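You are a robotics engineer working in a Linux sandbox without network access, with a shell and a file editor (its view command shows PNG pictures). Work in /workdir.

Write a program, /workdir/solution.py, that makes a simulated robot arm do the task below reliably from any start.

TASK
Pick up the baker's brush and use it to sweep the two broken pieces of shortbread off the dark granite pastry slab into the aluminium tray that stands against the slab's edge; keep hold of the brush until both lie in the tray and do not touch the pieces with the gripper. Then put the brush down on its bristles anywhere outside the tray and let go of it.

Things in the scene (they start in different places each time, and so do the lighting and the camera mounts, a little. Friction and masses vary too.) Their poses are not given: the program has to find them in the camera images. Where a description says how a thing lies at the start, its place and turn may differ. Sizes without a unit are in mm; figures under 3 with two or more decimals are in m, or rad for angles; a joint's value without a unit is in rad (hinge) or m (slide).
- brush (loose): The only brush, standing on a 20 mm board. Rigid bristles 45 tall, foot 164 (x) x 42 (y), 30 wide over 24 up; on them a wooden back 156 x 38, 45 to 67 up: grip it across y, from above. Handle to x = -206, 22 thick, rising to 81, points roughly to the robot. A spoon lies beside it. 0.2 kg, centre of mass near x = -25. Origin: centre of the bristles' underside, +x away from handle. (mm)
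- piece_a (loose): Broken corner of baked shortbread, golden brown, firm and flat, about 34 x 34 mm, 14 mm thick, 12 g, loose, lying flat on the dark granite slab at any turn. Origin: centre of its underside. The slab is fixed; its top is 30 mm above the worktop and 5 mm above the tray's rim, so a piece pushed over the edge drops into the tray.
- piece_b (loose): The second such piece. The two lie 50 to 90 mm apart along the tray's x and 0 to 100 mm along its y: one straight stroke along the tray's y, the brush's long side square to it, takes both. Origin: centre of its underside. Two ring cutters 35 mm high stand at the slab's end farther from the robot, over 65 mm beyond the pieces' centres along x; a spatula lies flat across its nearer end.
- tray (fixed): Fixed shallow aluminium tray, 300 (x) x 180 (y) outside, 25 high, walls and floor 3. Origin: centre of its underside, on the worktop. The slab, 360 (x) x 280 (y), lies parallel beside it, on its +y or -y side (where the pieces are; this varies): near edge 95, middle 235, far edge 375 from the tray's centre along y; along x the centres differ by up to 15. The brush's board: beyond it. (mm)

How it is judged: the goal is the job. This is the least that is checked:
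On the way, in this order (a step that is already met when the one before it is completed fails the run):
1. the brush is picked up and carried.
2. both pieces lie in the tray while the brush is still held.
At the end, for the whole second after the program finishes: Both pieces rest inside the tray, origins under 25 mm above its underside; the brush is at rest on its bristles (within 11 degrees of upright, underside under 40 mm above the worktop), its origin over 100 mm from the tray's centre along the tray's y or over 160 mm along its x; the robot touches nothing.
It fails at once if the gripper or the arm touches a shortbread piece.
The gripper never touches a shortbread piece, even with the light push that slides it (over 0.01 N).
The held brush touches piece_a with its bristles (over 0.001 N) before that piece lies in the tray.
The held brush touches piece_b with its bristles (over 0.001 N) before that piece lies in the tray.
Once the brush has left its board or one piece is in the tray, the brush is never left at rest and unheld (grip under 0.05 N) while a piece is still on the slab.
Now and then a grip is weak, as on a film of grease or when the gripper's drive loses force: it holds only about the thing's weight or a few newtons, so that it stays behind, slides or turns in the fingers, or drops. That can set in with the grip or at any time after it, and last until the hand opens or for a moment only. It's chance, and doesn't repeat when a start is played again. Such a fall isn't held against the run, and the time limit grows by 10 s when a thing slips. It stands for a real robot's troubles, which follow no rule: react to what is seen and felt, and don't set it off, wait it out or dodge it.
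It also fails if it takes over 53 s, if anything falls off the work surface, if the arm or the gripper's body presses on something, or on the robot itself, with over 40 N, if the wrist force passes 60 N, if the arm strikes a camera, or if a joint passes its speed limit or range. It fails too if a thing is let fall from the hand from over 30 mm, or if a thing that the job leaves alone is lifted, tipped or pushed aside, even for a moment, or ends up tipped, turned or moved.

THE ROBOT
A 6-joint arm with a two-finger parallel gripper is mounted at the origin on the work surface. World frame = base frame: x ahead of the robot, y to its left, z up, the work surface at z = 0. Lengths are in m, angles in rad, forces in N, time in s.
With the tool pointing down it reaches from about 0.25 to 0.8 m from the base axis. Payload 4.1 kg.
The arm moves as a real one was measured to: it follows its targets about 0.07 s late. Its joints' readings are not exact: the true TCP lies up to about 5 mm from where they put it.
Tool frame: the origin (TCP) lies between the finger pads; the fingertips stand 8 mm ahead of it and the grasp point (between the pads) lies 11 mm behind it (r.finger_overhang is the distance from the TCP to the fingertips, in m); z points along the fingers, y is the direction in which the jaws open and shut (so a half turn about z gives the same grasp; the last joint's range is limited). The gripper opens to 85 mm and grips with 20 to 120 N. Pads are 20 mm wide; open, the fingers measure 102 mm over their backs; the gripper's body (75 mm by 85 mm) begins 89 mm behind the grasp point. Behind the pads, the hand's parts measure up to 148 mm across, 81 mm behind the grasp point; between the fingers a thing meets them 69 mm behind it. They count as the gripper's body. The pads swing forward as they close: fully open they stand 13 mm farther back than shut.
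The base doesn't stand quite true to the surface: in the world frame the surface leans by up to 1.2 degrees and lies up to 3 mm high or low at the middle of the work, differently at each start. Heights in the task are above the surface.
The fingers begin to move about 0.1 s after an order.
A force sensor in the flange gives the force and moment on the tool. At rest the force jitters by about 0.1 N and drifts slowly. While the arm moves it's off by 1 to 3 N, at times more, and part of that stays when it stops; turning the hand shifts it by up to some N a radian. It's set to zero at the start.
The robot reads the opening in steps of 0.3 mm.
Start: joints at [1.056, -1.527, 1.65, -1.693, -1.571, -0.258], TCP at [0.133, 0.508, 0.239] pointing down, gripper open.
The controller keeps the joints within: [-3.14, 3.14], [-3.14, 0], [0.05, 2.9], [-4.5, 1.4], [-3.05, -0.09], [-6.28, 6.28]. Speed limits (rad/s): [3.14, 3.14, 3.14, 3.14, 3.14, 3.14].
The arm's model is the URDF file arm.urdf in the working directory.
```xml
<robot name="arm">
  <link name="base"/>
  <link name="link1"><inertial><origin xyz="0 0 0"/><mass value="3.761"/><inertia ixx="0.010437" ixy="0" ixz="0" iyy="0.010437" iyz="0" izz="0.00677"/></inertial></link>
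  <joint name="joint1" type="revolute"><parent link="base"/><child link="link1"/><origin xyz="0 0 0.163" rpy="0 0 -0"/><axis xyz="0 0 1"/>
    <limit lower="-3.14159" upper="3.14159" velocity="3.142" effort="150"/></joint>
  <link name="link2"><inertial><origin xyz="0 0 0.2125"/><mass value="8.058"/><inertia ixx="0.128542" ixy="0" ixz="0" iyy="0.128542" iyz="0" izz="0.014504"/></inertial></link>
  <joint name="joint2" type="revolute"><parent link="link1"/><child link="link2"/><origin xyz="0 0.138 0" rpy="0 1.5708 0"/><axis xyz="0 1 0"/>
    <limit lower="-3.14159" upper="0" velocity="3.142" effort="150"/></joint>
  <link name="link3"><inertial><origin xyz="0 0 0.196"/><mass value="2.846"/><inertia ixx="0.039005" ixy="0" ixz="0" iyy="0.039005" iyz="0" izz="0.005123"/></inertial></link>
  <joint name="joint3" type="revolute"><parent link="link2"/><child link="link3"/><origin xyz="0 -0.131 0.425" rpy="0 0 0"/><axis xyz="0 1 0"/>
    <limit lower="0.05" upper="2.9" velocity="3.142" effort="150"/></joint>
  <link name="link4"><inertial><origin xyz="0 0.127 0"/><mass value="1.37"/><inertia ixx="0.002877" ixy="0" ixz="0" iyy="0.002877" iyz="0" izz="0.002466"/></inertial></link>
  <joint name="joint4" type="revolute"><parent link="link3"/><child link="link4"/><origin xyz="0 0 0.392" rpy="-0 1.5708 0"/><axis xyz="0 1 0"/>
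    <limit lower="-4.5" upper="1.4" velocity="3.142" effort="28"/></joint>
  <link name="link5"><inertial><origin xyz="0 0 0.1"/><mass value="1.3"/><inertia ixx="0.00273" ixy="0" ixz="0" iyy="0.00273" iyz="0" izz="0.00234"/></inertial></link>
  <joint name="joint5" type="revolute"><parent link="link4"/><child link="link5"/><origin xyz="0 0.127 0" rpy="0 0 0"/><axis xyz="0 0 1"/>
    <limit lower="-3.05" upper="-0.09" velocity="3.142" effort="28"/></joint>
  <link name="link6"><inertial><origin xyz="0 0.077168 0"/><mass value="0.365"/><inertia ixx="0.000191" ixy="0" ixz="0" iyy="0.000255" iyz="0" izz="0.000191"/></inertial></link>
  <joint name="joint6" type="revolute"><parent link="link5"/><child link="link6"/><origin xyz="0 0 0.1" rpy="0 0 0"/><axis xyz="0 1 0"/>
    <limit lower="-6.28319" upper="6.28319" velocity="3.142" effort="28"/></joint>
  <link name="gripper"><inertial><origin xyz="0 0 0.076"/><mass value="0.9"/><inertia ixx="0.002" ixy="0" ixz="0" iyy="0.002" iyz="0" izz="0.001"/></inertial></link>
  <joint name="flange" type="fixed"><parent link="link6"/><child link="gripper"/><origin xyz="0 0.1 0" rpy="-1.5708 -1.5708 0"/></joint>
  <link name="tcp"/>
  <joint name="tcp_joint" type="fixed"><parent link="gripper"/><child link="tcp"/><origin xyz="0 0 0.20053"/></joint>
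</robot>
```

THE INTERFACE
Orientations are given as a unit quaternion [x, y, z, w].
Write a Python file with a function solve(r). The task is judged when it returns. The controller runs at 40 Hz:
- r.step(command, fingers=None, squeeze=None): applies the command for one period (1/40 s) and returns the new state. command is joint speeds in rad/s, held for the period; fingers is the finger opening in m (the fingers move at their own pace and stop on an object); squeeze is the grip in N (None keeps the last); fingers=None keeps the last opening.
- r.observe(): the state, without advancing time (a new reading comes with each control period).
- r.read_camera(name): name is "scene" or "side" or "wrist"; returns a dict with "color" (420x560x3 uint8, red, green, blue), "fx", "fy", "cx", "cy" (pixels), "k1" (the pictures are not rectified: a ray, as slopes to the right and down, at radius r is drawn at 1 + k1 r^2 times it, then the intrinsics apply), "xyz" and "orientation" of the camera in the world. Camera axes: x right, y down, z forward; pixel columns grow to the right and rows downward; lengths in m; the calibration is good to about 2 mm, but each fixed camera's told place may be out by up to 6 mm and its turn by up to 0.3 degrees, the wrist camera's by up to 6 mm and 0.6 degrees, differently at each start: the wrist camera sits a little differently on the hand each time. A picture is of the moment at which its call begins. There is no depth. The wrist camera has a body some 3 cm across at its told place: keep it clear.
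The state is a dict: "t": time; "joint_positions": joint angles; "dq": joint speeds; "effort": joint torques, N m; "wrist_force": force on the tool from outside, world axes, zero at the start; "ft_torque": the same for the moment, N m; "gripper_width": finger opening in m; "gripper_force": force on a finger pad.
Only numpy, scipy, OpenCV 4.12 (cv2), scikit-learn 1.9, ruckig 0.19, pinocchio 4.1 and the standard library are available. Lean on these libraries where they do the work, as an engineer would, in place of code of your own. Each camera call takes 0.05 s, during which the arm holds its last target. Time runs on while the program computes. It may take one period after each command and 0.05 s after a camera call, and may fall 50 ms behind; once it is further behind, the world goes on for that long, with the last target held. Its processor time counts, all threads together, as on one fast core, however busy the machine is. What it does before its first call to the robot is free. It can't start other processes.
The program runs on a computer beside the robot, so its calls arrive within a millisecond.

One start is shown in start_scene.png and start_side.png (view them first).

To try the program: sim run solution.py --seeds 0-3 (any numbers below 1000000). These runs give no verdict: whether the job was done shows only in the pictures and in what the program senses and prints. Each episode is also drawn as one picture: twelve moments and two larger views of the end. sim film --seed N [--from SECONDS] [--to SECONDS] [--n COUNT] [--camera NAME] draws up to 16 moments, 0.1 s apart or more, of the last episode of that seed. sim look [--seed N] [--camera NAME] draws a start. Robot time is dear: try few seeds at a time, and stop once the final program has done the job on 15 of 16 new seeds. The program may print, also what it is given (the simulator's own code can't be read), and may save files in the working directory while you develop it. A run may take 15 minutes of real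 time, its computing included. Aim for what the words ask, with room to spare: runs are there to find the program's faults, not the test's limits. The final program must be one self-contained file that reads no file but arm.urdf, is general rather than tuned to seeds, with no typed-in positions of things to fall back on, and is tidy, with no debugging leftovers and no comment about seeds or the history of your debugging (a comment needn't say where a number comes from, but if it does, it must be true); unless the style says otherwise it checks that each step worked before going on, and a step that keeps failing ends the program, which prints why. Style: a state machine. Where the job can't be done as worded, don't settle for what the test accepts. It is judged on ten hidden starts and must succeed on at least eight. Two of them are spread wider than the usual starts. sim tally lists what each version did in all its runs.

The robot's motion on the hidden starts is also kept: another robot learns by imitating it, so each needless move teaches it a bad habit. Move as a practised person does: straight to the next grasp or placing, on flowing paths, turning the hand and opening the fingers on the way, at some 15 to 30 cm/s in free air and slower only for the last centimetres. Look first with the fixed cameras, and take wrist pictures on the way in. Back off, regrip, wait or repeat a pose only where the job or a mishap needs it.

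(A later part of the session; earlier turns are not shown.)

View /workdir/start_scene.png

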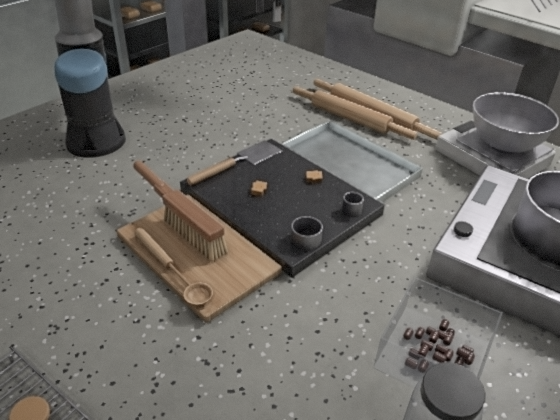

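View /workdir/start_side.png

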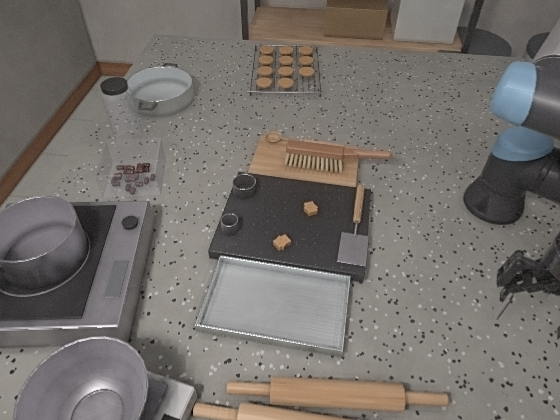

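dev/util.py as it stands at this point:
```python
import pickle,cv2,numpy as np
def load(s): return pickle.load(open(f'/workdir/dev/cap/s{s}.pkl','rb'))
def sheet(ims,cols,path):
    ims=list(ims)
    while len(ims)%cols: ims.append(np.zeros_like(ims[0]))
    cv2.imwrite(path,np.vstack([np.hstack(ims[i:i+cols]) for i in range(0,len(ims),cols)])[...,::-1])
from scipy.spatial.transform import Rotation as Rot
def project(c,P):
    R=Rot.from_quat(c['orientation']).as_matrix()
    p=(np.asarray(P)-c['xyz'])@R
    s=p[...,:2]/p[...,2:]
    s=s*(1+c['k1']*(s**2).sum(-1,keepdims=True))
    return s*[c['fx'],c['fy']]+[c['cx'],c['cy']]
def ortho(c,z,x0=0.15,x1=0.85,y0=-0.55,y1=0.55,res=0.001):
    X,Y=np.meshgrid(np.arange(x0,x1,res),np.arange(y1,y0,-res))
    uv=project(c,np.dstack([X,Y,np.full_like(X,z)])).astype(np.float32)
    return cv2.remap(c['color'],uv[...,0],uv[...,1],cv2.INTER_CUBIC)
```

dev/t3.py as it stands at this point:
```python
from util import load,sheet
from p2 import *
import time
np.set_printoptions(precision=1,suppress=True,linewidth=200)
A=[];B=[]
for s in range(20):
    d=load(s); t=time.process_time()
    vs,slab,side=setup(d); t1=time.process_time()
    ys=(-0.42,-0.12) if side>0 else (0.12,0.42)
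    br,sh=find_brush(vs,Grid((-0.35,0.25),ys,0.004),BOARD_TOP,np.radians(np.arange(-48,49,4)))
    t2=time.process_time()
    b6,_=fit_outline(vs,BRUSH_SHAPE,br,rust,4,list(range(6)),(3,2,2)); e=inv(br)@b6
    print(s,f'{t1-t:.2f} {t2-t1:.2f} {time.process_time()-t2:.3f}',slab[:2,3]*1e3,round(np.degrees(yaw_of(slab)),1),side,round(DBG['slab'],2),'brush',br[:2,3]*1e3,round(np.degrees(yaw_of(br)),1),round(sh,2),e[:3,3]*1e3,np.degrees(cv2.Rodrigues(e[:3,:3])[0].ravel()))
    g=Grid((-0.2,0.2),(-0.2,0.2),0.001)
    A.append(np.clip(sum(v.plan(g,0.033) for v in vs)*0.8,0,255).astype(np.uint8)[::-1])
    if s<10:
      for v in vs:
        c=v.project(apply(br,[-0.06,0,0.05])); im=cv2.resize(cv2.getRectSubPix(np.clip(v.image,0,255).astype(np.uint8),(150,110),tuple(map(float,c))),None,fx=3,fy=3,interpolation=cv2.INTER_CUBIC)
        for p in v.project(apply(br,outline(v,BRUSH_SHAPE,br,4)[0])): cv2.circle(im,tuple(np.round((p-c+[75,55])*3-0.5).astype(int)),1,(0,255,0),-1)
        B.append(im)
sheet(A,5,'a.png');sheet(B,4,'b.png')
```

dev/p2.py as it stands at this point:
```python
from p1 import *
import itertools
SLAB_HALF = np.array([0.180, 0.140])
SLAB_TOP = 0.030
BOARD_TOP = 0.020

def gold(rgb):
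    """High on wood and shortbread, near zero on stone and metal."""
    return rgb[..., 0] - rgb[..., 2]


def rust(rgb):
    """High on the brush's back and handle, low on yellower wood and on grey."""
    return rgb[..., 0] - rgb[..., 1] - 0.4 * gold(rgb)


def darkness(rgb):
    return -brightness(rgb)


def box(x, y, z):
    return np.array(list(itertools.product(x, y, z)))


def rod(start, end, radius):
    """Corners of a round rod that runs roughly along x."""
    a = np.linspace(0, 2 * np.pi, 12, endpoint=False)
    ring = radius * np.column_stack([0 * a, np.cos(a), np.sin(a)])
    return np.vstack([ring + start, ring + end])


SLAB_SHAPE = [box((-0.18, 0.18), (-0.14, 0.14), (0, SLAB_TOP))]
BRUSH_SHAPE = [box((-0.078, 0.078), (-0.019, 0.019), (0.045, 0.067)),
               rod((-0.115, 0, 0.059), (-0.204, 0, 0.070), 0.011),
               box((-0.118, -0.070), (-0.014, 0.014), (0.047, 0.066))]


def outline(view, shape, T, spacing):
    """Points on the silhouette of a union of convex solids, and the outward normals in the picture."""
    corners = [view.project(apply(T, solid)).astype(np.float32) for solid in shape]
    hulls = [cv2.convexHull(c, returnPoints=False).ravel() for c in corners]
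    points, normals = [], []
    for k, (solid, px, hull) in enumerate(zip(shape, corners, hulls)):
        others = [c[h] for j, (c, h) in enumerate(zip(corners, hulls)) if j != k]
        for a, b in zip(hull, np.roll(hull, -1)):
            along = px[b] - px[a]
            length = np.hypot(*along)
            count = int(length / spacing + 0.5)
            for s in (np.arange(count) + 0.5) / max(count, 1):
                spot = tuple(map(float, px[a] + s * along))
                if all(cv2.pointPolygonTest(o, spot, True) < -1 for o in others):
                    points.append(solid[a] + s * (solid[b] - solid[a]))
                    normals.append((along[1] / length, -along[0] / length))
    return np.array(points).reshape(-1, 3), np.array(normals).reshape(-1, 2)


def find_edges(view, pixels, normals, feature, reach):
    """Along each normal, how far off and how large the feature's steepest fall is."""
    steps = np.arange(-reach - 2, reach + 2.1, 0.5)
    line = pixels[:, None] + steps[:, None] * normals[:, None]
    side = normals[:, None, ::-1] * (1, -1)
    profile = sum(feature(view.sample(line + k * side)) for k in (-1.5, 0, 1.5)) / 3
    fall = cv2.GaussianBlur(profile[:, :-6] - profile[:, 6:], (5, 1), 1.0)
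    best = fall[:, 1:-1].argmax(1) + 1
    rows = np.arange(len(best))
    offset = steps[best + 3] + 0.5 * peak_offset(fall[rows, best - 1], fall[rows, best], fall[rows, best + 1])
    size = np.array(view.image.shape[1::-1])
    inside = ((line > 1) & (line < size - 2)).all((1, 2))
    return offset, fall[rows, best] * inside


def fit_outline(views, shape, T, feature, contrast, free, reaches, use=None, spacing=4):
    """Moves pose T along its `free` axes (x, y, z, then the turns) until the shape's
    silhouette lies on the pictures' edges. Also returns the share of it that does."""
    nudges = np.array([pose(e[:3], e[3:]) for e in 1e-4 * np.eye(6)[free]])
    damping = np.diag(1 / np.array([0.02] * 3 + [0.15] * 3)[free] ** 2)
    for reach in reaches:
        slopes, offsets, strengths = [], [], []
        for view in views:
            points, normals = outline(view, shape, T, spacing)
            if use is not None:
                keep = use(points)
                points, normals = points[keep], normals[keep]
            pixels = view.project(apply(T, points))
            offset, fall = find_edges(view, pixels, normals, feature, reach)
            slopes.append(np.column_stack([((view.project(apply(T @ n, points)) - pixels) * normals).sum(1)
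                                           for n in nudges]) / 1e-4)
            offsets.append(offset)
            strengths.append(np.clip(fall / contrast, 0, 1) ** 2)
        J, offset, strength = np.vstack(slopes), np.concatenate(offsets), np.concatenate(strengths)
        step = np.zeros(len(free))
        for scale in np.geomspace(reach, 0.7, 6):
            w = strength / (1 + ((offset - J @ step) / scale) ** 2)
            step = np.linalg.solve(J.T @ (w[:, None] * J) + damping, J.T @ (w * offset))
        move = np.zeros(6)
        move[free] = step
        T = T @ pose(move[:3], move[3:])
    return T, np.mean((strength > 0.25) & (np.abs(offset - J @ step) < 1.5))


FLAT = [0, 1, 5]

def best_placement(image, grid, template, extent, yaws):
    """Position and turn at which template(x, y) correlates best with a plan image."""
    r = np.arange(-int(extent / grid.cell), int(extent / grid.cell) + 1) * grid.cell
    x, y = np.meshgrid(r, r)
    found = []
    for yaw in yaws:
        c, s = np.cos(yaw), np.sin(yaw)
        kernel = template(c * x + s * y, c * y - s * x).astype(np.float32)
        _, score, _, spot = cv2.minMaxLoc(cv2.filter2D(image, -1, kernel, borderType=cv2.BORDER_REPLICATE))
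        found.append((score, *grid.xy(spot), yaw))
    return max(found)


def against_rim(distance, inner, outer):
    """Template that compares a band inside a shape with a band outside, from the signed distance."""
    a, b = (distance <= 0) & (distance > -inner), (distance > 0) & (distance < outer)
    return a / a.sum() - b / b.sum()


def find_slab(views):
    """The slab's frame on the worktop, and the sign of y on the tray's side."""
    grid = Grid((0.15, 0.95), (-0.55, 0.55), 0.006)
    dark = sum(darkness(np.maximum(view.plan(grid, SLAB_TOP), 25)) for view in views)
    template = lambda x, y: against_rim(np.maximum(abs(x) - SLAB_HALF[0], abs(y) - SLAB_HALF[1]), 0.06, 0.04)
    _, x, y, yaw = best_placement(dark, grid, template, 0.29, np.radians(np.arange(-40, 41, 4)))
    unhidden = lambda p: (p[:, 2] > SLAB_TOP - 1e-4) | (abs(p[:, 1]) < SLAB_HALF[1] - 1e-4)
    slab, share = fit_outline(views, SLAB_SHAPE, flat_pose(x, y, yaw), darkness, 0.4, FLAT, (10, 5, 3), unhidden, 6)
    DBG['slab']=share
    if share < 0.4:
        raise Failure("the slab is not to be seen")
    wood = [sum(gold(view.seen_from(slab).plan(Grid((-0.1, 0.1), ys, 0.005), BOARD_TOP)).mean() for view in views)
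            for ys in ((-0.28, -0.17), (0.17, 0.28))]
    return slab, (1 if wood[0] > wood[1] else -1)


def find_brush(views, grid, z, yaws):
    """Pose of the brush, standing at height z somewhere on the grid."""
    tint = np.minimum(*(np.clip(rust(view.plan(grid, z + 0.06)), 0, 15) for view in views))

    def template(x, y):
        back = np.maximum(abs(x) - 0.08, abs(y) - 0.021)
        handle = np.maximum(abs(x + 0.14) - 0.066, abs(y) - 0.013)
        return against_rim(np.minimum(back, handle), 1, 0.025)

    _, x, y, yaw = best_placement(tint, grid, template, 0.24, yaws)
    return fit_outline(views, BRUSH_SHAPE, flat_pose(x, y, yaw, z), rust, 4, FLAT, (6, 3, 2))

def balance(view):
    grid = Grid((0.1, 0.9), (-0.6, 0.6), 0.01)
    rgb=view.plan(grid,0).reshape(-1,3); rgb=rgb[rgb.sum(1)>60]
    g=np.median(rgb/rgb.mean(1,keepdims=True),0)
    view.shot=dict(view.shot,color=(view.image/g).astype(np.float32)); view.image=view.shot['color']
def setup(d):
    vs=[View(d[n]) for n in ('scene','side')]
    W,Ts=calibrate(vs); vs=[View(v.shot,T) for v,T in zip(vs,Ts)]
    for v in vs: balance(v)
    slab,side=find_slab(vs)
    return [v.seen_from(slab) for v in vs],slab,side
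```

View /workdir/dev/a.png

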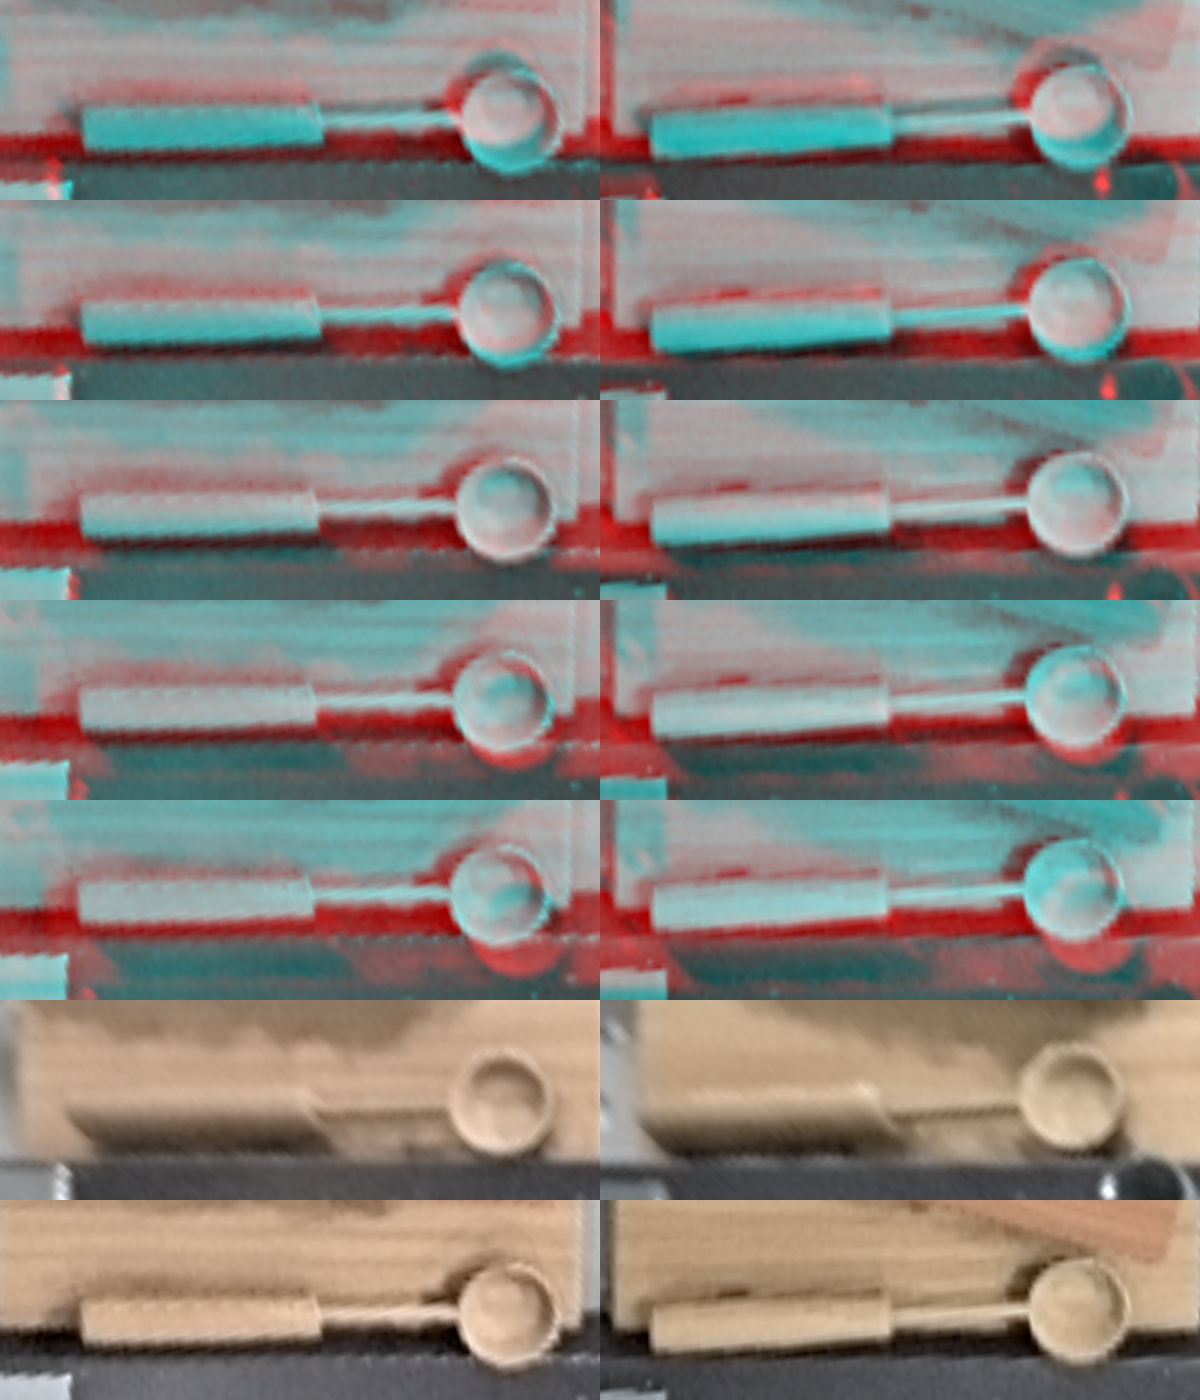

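```bash
cd /workdir/dev; python - <<'E'
s=open('p2.py').read()
a=s.index('def find_slab'); b=s.index('    DBG[')
s=s[:a]+'''def find_slab(views):
    """The slab's frame on the worktop, and the sign of y on the tray's side."""
    grid = Grid((0.15, 0.95), (-0.55, 0.55), 0.006)
    template = lambda x, y: against_rim(np.maximum(abs(x) - SLAB_HALF[0], abs(y) - SLAB_HALF[1]), 0.06, 0.04)
    unhidden = lambda p: (p[:, 2] > SLAB_TOP - 1e-4) | (abs(p[:, 1]) < SLAB_HALF[1] - 1e-4)
    fits = []
    for view in views:  # glare can spoil one picture, so each proposes a pose and both judge it
        dark = darkness(np.maximum(view.plan(grid, SLAB_TOP / 2), 25))
        _, x, y, yaw = best_placement(dark, grid, template, 0.29, np.radians(np.arange(-40, 41, 4)))
        guess, _ = fit_outline([view], SLAB_SHAPE, flat_pose(x, y, yaw), darkness, 0.6, FLAT, (10, 5), unhidden, 6)
        fits.append(fit_outline(views, SLAB_SHAPE, guess, darkness, 0.6, FLAT, (3, 2), unhidden, 6))
    slab, share = max(fits, key=lambda fit: fit[1])
'''+s[b:]
s=s.replace('''BRUSH_SHAPE = [box((-0.078, 0.078), (-0.019, 0.019), (0.045, 0.067)),''','''BRUSH_SHAPE = [np.vstack([box((-0.078, 0.078), (-0.019, 0.019), (0.048, 0.064)),
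                          box((-0.078, 0.078), (-0.016, 0.016), (0.045, 0.067))]),''')
s+='''
PIECE_HEIGHT = 0.014
CUTTER_TOP = 0.065

def disc_filter(image, cell, radius, rim):
    r = np.arange(-int((radius + rim) / cell), int((radius + rim) / cell) + 1) * cell
    return cv2.filter2D(image, -1, against_rim(np.hypot(*np.meshgrid(r, r)) - radius, 1, rim))

def goldness(rgb):
    return gold(rgb)/(rgb[...,0]+40)

def find_pieces(views):
    grid = Grid((-0.2, 0.2), (-0.17, 0.17), 0.002)
    z = SLAB_TOP + 0.7 * PIECE_HEIGHT
    both = np.minimum(*(np.clip(goldness(view.plan(grid, z)), 0, 0.3) for view in views))
    both[abs(grid.y)>SLAB_HALF[1]-0.003]=0
    score = disc_filter(both, grid.cell, 0.016, 0.014)
    score[(abs(grid.x) > 0.135) | (abs(grid.y) > 0.135)] = 0
    out=[]
    for _ in range(3):
        _, best, _, spot = cv2.minMaxLoc(score)
        xy=grid.xy(spot)
        near=(np.hypot(grid.x-xy[0],grid.y-xy[1])<0.026)*(both>0.5*both[spot[1],spot[0]])
        out.append((grid.x[near].mean(),grid.y[near].mean(),best))
        cv2.circle(score, spot, 14, 0, -1)
    return np.array(out)

def find_cutters(views):
    grid = Grid((0.02, 0.23), (-0.18, 0.18), 0.0015)
    ridges=[]
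    for view in views:
        b=brightness(view.plan(grid,CUTTER_TOP))
        ridges.append(np.clip(cv2.GaussianBlur(b,(0,0),0.7)-cv2.GaussianBlur(b,(0,0),2.5),-0.12,0.12))
    r=np.arange(-28,29)*grid.cell; d=np.hypot(*np.meshgrid(r,r))
    radii=np.arange(0.016,0.036,0.001)
    sc=[]
    for R in radii:
        k=np.exp(-0.5*((d-R)/0.001)**2); k/=k.sum()
        a,b=[cv2.filter2D(m,-1,k) for m in ridges]
        sc.append(a+b+np.minimum(a,b))
    sc=np.array(sc); out=[]
    for _ in range(3):
        i,v,u=np.unravel_index(sc.argmax(),sc.shape)
        out.append((*grid.xy((u,v)),radii[i],sc[i,v,u]))
        sc[:,np.hypot(grid.x-out[-1][0],grid.y-out[-1][1])<0.04]=-1
    return np.array(out)
'''
open('p2.py','w').write(s)
E
cat > t3.py <<'E'
from util import load,sheet
from p2 import *
import time,pickle
np.set_printoptions(precision=0,suppress=True,linewidth=220)
A=[];B=[]
for s in range(50):
    d=load(s)
    vs,slab,side=setup(d)
    ys=(-0.42,-0.12) if side>0 else (0.12,0.42)
    br,sh=find_brush(vs,Grid((-0.35,0.25),ys,0.004),BOARD_TOP,np.radians(np.arange(-48,49,4)))
    P=find_pieces(vs);C=find_cutters(vs)
    print(s,slab[:2,3]*1e3,round(np.degrees(yaw_of(slab))),side,round(DBG['slab'],2),'br',br[:2,3]*1e3,round(np.degrees(yaw_of(br))),round(sh,2),'P',P[:2].ravel()*1e3,round(P[2,2]*1e3),'C',C[:2].ravel()*1e3,round(C[2,3]*1e3))
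    g=Grid((-0.2,0.2),(-0.2,0.2),0.00133)
    im=np.clip(sum(v.plan(g,0.036) for v in vs)*0.8,0,255).astype(np.uint8)
    for p in P[:2]: cv2.circle(im,tuple(((p[:2]+.2)/g.cell).round().astype(int)),int(.022/g.cell),(0,255,0))
    for p in C[:2]: cv2.circle(im,tuple(((p[:2]+.2)/g.cell).round().astype(int)),int(p[2]/g.cell),(255,0,0))
    A.append(im[::-1])
sheet(A[8:],7,'a.png')
E
OMP_NUM_THREADS=1 python t3.py
```

View /workdir/dev/a.png

```text
0 [490.  40.] -10 1 0.75 br [ -16. -221.] 13 0.8 P [-36.  34. 146.  45.   6. 145.] 41 C [146. -51.  29. 293. 142.  63.  19. 271.] 90
1 [531.  53.] 10 -1 0.72 br [-28. 229.] -14 0.8 P [-70.  21. 149.  71. -94. 139.] 30 C [144. -66.  28. 303. 144.  59.  19. 294.] 104
2 [485.  11.] -9 1 0.84 br [  39. -220.] -3 0.92 P [-38. 112. 146. -22. -14. 139.] 67 C [140.  87.  19. 302. 138. -60.  29. 262.] 122
3 [569.  84.] 8 -1 0.7 br [-17. 241.] -2 0.8 P [-54.  51. 150. -55. -85. 147.] 39 C [140.  60.  19. 332. 137. -81.  29. 284.] 95
4 [450. 101.] -9 -1 0.69 br [  3. 237.] 5 0.75 P [108. -12. 154. -36.  29. 143.] 79 C [144.  59.  19. 276. 142. -81.  29. 242.] 101
5 [552.  32.] -5 1 0.78 br [ -57. -225.] 4 0.9 P [  13. -104.  150.  -65.   23.  145.] 122 C [142. -79.  30. 309. 140.  42.  19. 304.] 127
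6 [599. -29.] -3 1 0.63 br [ -36. -204.] 4 0.86 P [ -28. -115.  157.  -21.   73.   62.] 30 C [138.  84.  20. 294. 144. -72.  29. 246.] 88
7 [536. -34.] 0 1 0.8 br [  31. -215.] 4 0.85 P [ -28. -114.  146.   59. -103.  145.] 112 C [150.  64.  20. 255. 144. -64.  29. 233.] 110
8 [518. 108.] 7 1 0.73 br [ -29. -216.] 3 0.84 P [-23.  77. 130. -64. -93. 128.] 62 C [146.  84.  19. 302. 137. -84.  29. 277.] 75
9 [617. -66.] 6 1 0.82 br [  -8. -205.] -7 0.74 P [-33.  20. 161.  55.  65. 159.] 60 C [149.  42.  19. 256. 143. -79.  29. 245.] 124
10 [506.  81.] 3 1 0.75 br [  55. -213.] -11 0.83 P [-37.  35. 140. -45. -55. 131.] 23 C [140.  70.  19. 282. 140. -67.  28. 250.] 69
11 [546. -41.] -11 1 0.74 br [  32. -203.] -6 0.63 P [  14. -109.  155.  -84.  -54.  149.] 121 C [138.  86.  19. 306. 146. -70.  29. 219.] 133
12 [563.  75.] -7 -1 0.69 br [ 32. 280.] -4 0.82 P [-35. -52. 135.  56.  74. 132.] 23 C [150.  39.  20. 320. 138. -84.  29. 305.] 95
13 [577.  98.] -6 -1 0.66 br [-33. 259.] 21 0.83 P [-47. -57. 148.  59.  58. 145.] 27 C [140.  36.  20. 313. 142. -67.  29. 309.] 99
14 [500.  22.] 8 1 0.88 br [ -11. -231.] 9 0.87 P [  21.  -51.  144.  -84. -102.  130.] 69 C [143. -51.  28. 313. 138.  81.  20. 305.] 97
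15 [520. 149.] -11 1 0.75 br [  53. -227.] 3 0.85 P [ -8.  80. 149. -18. -19. 146.] 49 C [138.  34.  19. 337. 138. -75.  29. 292.] 118
16 [540.  56.] -3 -1 0.7 br [ 45. 269.] -15 0.85 P [ 20. -90. 144.  41.  72. 143.] 7 C [144. -84.  29. 320. 150.  89.  20. 313.] 96
17 [583. -26.] -3 1 0.8 br [ -38. -212.] 11 0.84 P [-12.  38. 148.  76.  73. 134.] 50 C [138.  69.  19. 282. 138. -63.  29. 248.] 124
18 [568. -42.] -10 1 0.77 br [   1. -214.] 18 0.85 P [-20.  -8. 150. -88. -15. 142.] 51 C [137.  42.  19. 278. 146. -76.  30. 273.] 138
19 [575.  33.] -10 1 0.76 br [   5. -205.] -3 0.83 P [ 86. 103. 151.  24. -68. 150.] 40 C [149.  81.  20. 292. 144. -67.  29. 278.] 133
20 [545.  38.] 1 1 0.82 br [ -41. -229.] 4 0.84 P [ 66. -13. 148. -47.  69. 147.] 40 C [138.  77.  19. 333. 142. -60.  28. 255.] 92
21 [523.  86.] -9 1 0.81 br [  31. -229.] 5 0.83 P [ 16. -76. 140.  -7.  52. 136.] 50 C [138.  69.  19. 331. 142. -67.  29. 268.] 122
22 [631.  -2.] 3 1 0.62 br [   8. -205.] -1 0.85 P [-52. -34. 109. -14.  33.  47.] 20 C [136.  41.  19. 293. 142. -54.  29. 243.] 96
23 [494.  47.] -9 1 0.78 br [  -5. -205.] 0 0.8 P [ 86.  13. 148. -21. -57. 140.] 48 C [143. -78.  29. 283. 150.  59.  20. 268.] 100
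24 [445.  88.] 0 -1 0.65 br [-32. 267.] -17 0.92 P [-15. -41. 150.  62. -75. 144.] 32 C [138.  38.  19. 319. 144. -78.  29. 248.] 99
25 [538. -80.] 1 1 0.83 br [ -29. -208.] -9 0.77 P [-44. -34. 152.  22.  87. 146.] 48 C [137.  59.  20. 316. 142. -76.  30. 231.] 113
26 [475.  37.] 5 1 0.82 br [ -12. -199.] -5 0.78 P [  0.  97. 152.  53. -37. 146.] 73 C [138.  69.  19. 317. 142. -60.  28. 278.] 116
27 [492. -30.] -4 -1 0.67 br [ 56. 261.] 16 0.89 P [-71.  44. 151.  23. -16. 147.] 27 C [142.  50.  19. 312. 136. -54.  28. 277.] 113
28 [528. 139.] -10 -1 0.5 br [-15. 233.] -5 0.76 P [-62. -62. 136. -15.   4. 127.] 37 C [148.  34.  20. 295. 140. -75.  29. 266.] 102
29 [505.  34.] -5 -1 0.69 br [-31. 243.] -3 0.9 P [ 50.   8. 145. -35.  49. 143.] 24 C [142.  33.  19. 321. 136. -67.  28. 269.] 108
30 [615.  63.] 2 1 0.87 br [ -32. -240.] -2 0.89 P [ 14. -67. 159. -35.   2. 144.] 73 C [138.  92.  20. 315. 138. -74.  29. 281.] 97
31 [454.  62.] 0 -1 0.66 br [ -2. 237.] 0 0.81 P [ 15. -37. 148.  76. -10. 142.] 55 C [146.  66.  19. 321. 136. -72.  28. 302.] 92
32 [505. 113.] -4 1 0.77 br [  33. -235.] 8 0.91 P [ -65.   25.  148.  -70. -114.  146.] 127 C [142.  51.  19. 304. 144. -60.  29. 264.] 103
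33 [554.  48.] -6 -1 0.56 br [  1. 272.] 14 0.83 P [ -63. -109.  144.  -49.   73.  130.] 20 C [148.  75.  20. 264. 138. -69.  29. 243.] 104
34 [504. -39.] 3 1 0.61 br [ -49. -198.] 1 0.86 P [-21.  28. 140. -72. -68. 131.] 39 C [137.  60.  20. 288. 138. -78.  29. 251.] 87
35 [588. -37.] 10 1 0.86 br [  -7. -224.] -23 0.86 P [-28.  84. 147. -90.  -5. 146.] 58 C [143.  41.  19. 319. 138. -84.  29. 259.] 94
36 [554. -53.] -2 -1 0.67 br [ 30. 274.] 8 0.81 P [ 52. -51. 156. -36. -86. 153.] 26 C [143. -87.  30. 270. 150.  53.  20. 262.] 99
37 [551. 134.] 1 1 0.53 br [  10. -223.] 6 0.85 P [-87. -97. 115. -36.  63.  43.] 36 C [140. -78.  29. 269. 149.  78.  20. 234.] 93
38 [593.  -5.] 3 1 0.86 br [ -34. -221.] 3 0.89 P [-88.   1. 147. -22.  90. 145.] 48 C [148.  62.  19. 285. 138. -84.  29. 261.] 128
39 [581. -59.] -4 1 0.76 br [ -10. -210.] 5 0.83 P [-36.  99. 142. -80. -78. 131.] 38 C [142.  77.  19. 230. 143. -88.  29. 200.] 131
40 [574. -55.] -10 1 0.76 br [  12. -228.] 10 0.77 P [-30.  24. 140.  60.  86. 122.] 23 C [140.  72.  19. 278. 138. -81.  30. 241.] 148
41 [575. 122.] 7 1 0.81 br [ -14. -224.] 0 0.84 P [  6. -60. 133.  62.  69. 117.] 44 C [146.  84.  19. 293. 146. -85.  30. 276.] 88
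42 [625. -36.] 5 -1 0.83 br [ -3. 243.] 7 0.87 P [-90. -96. 152. -42. -13. 146.] 65 C [143.  47.  19. 299. 140. -69.  29. 263.] 101
43 [522. -23.] 8 -1 0.81 br [ 14. 255.] 12 0.8 P [  55. -108.  160.  -53.  -76.  147.] 27 C [143.  50.  20. 307. 140. -67.  29. 267.] 107
44 [559.  93.] 5 -1 0.62 br [ 20. 233.] 10 0.82 P [-75.  -9. 142. -70.  59. 138.] 50 C [136.  74.  19. 315. 144. -61.  29. 275.] 97
45 [581.  81.] 7 1 0.68 br [  29. -213.] -5 0.87 P [ 48. -29. 128. -55.  78. 122.] 36 C [136.  62.  20. 325. 142. -67.  28. 279.] 112
46 [587. -50.] 0 1 0.84 br [   2. -227.] 14 0.82 P [-46.   8. 148.   6.  97. 145.] 34 C [144.  60.  20. 264. 143. -75.  30. 247.] 100
47 [541.  82.] -9 -1 0.59 br [-11. 256.] 0 0.83 P [-69. -72. 145.  73.  35. 130.] 66 C [142.  68.  19. 312. 143. -51.  29. 268.] 96
48 [544. -67.] 4 1 0.83 br [ -13. -215.] -2 0.88 P [-70.   8. 153.  -7. -53. 152.] 77 C [142.  38.  20. 313. 138. -54.  28. 311.] 109
49 [530.  15.] 3 -1 0.84 br [ 47. 292.] -2 0.88 P [-90. -49. 148.  -5.  31. 145.] 31 C [137. -55.  28. 278. 144.  70.  19. 277.] 98
```

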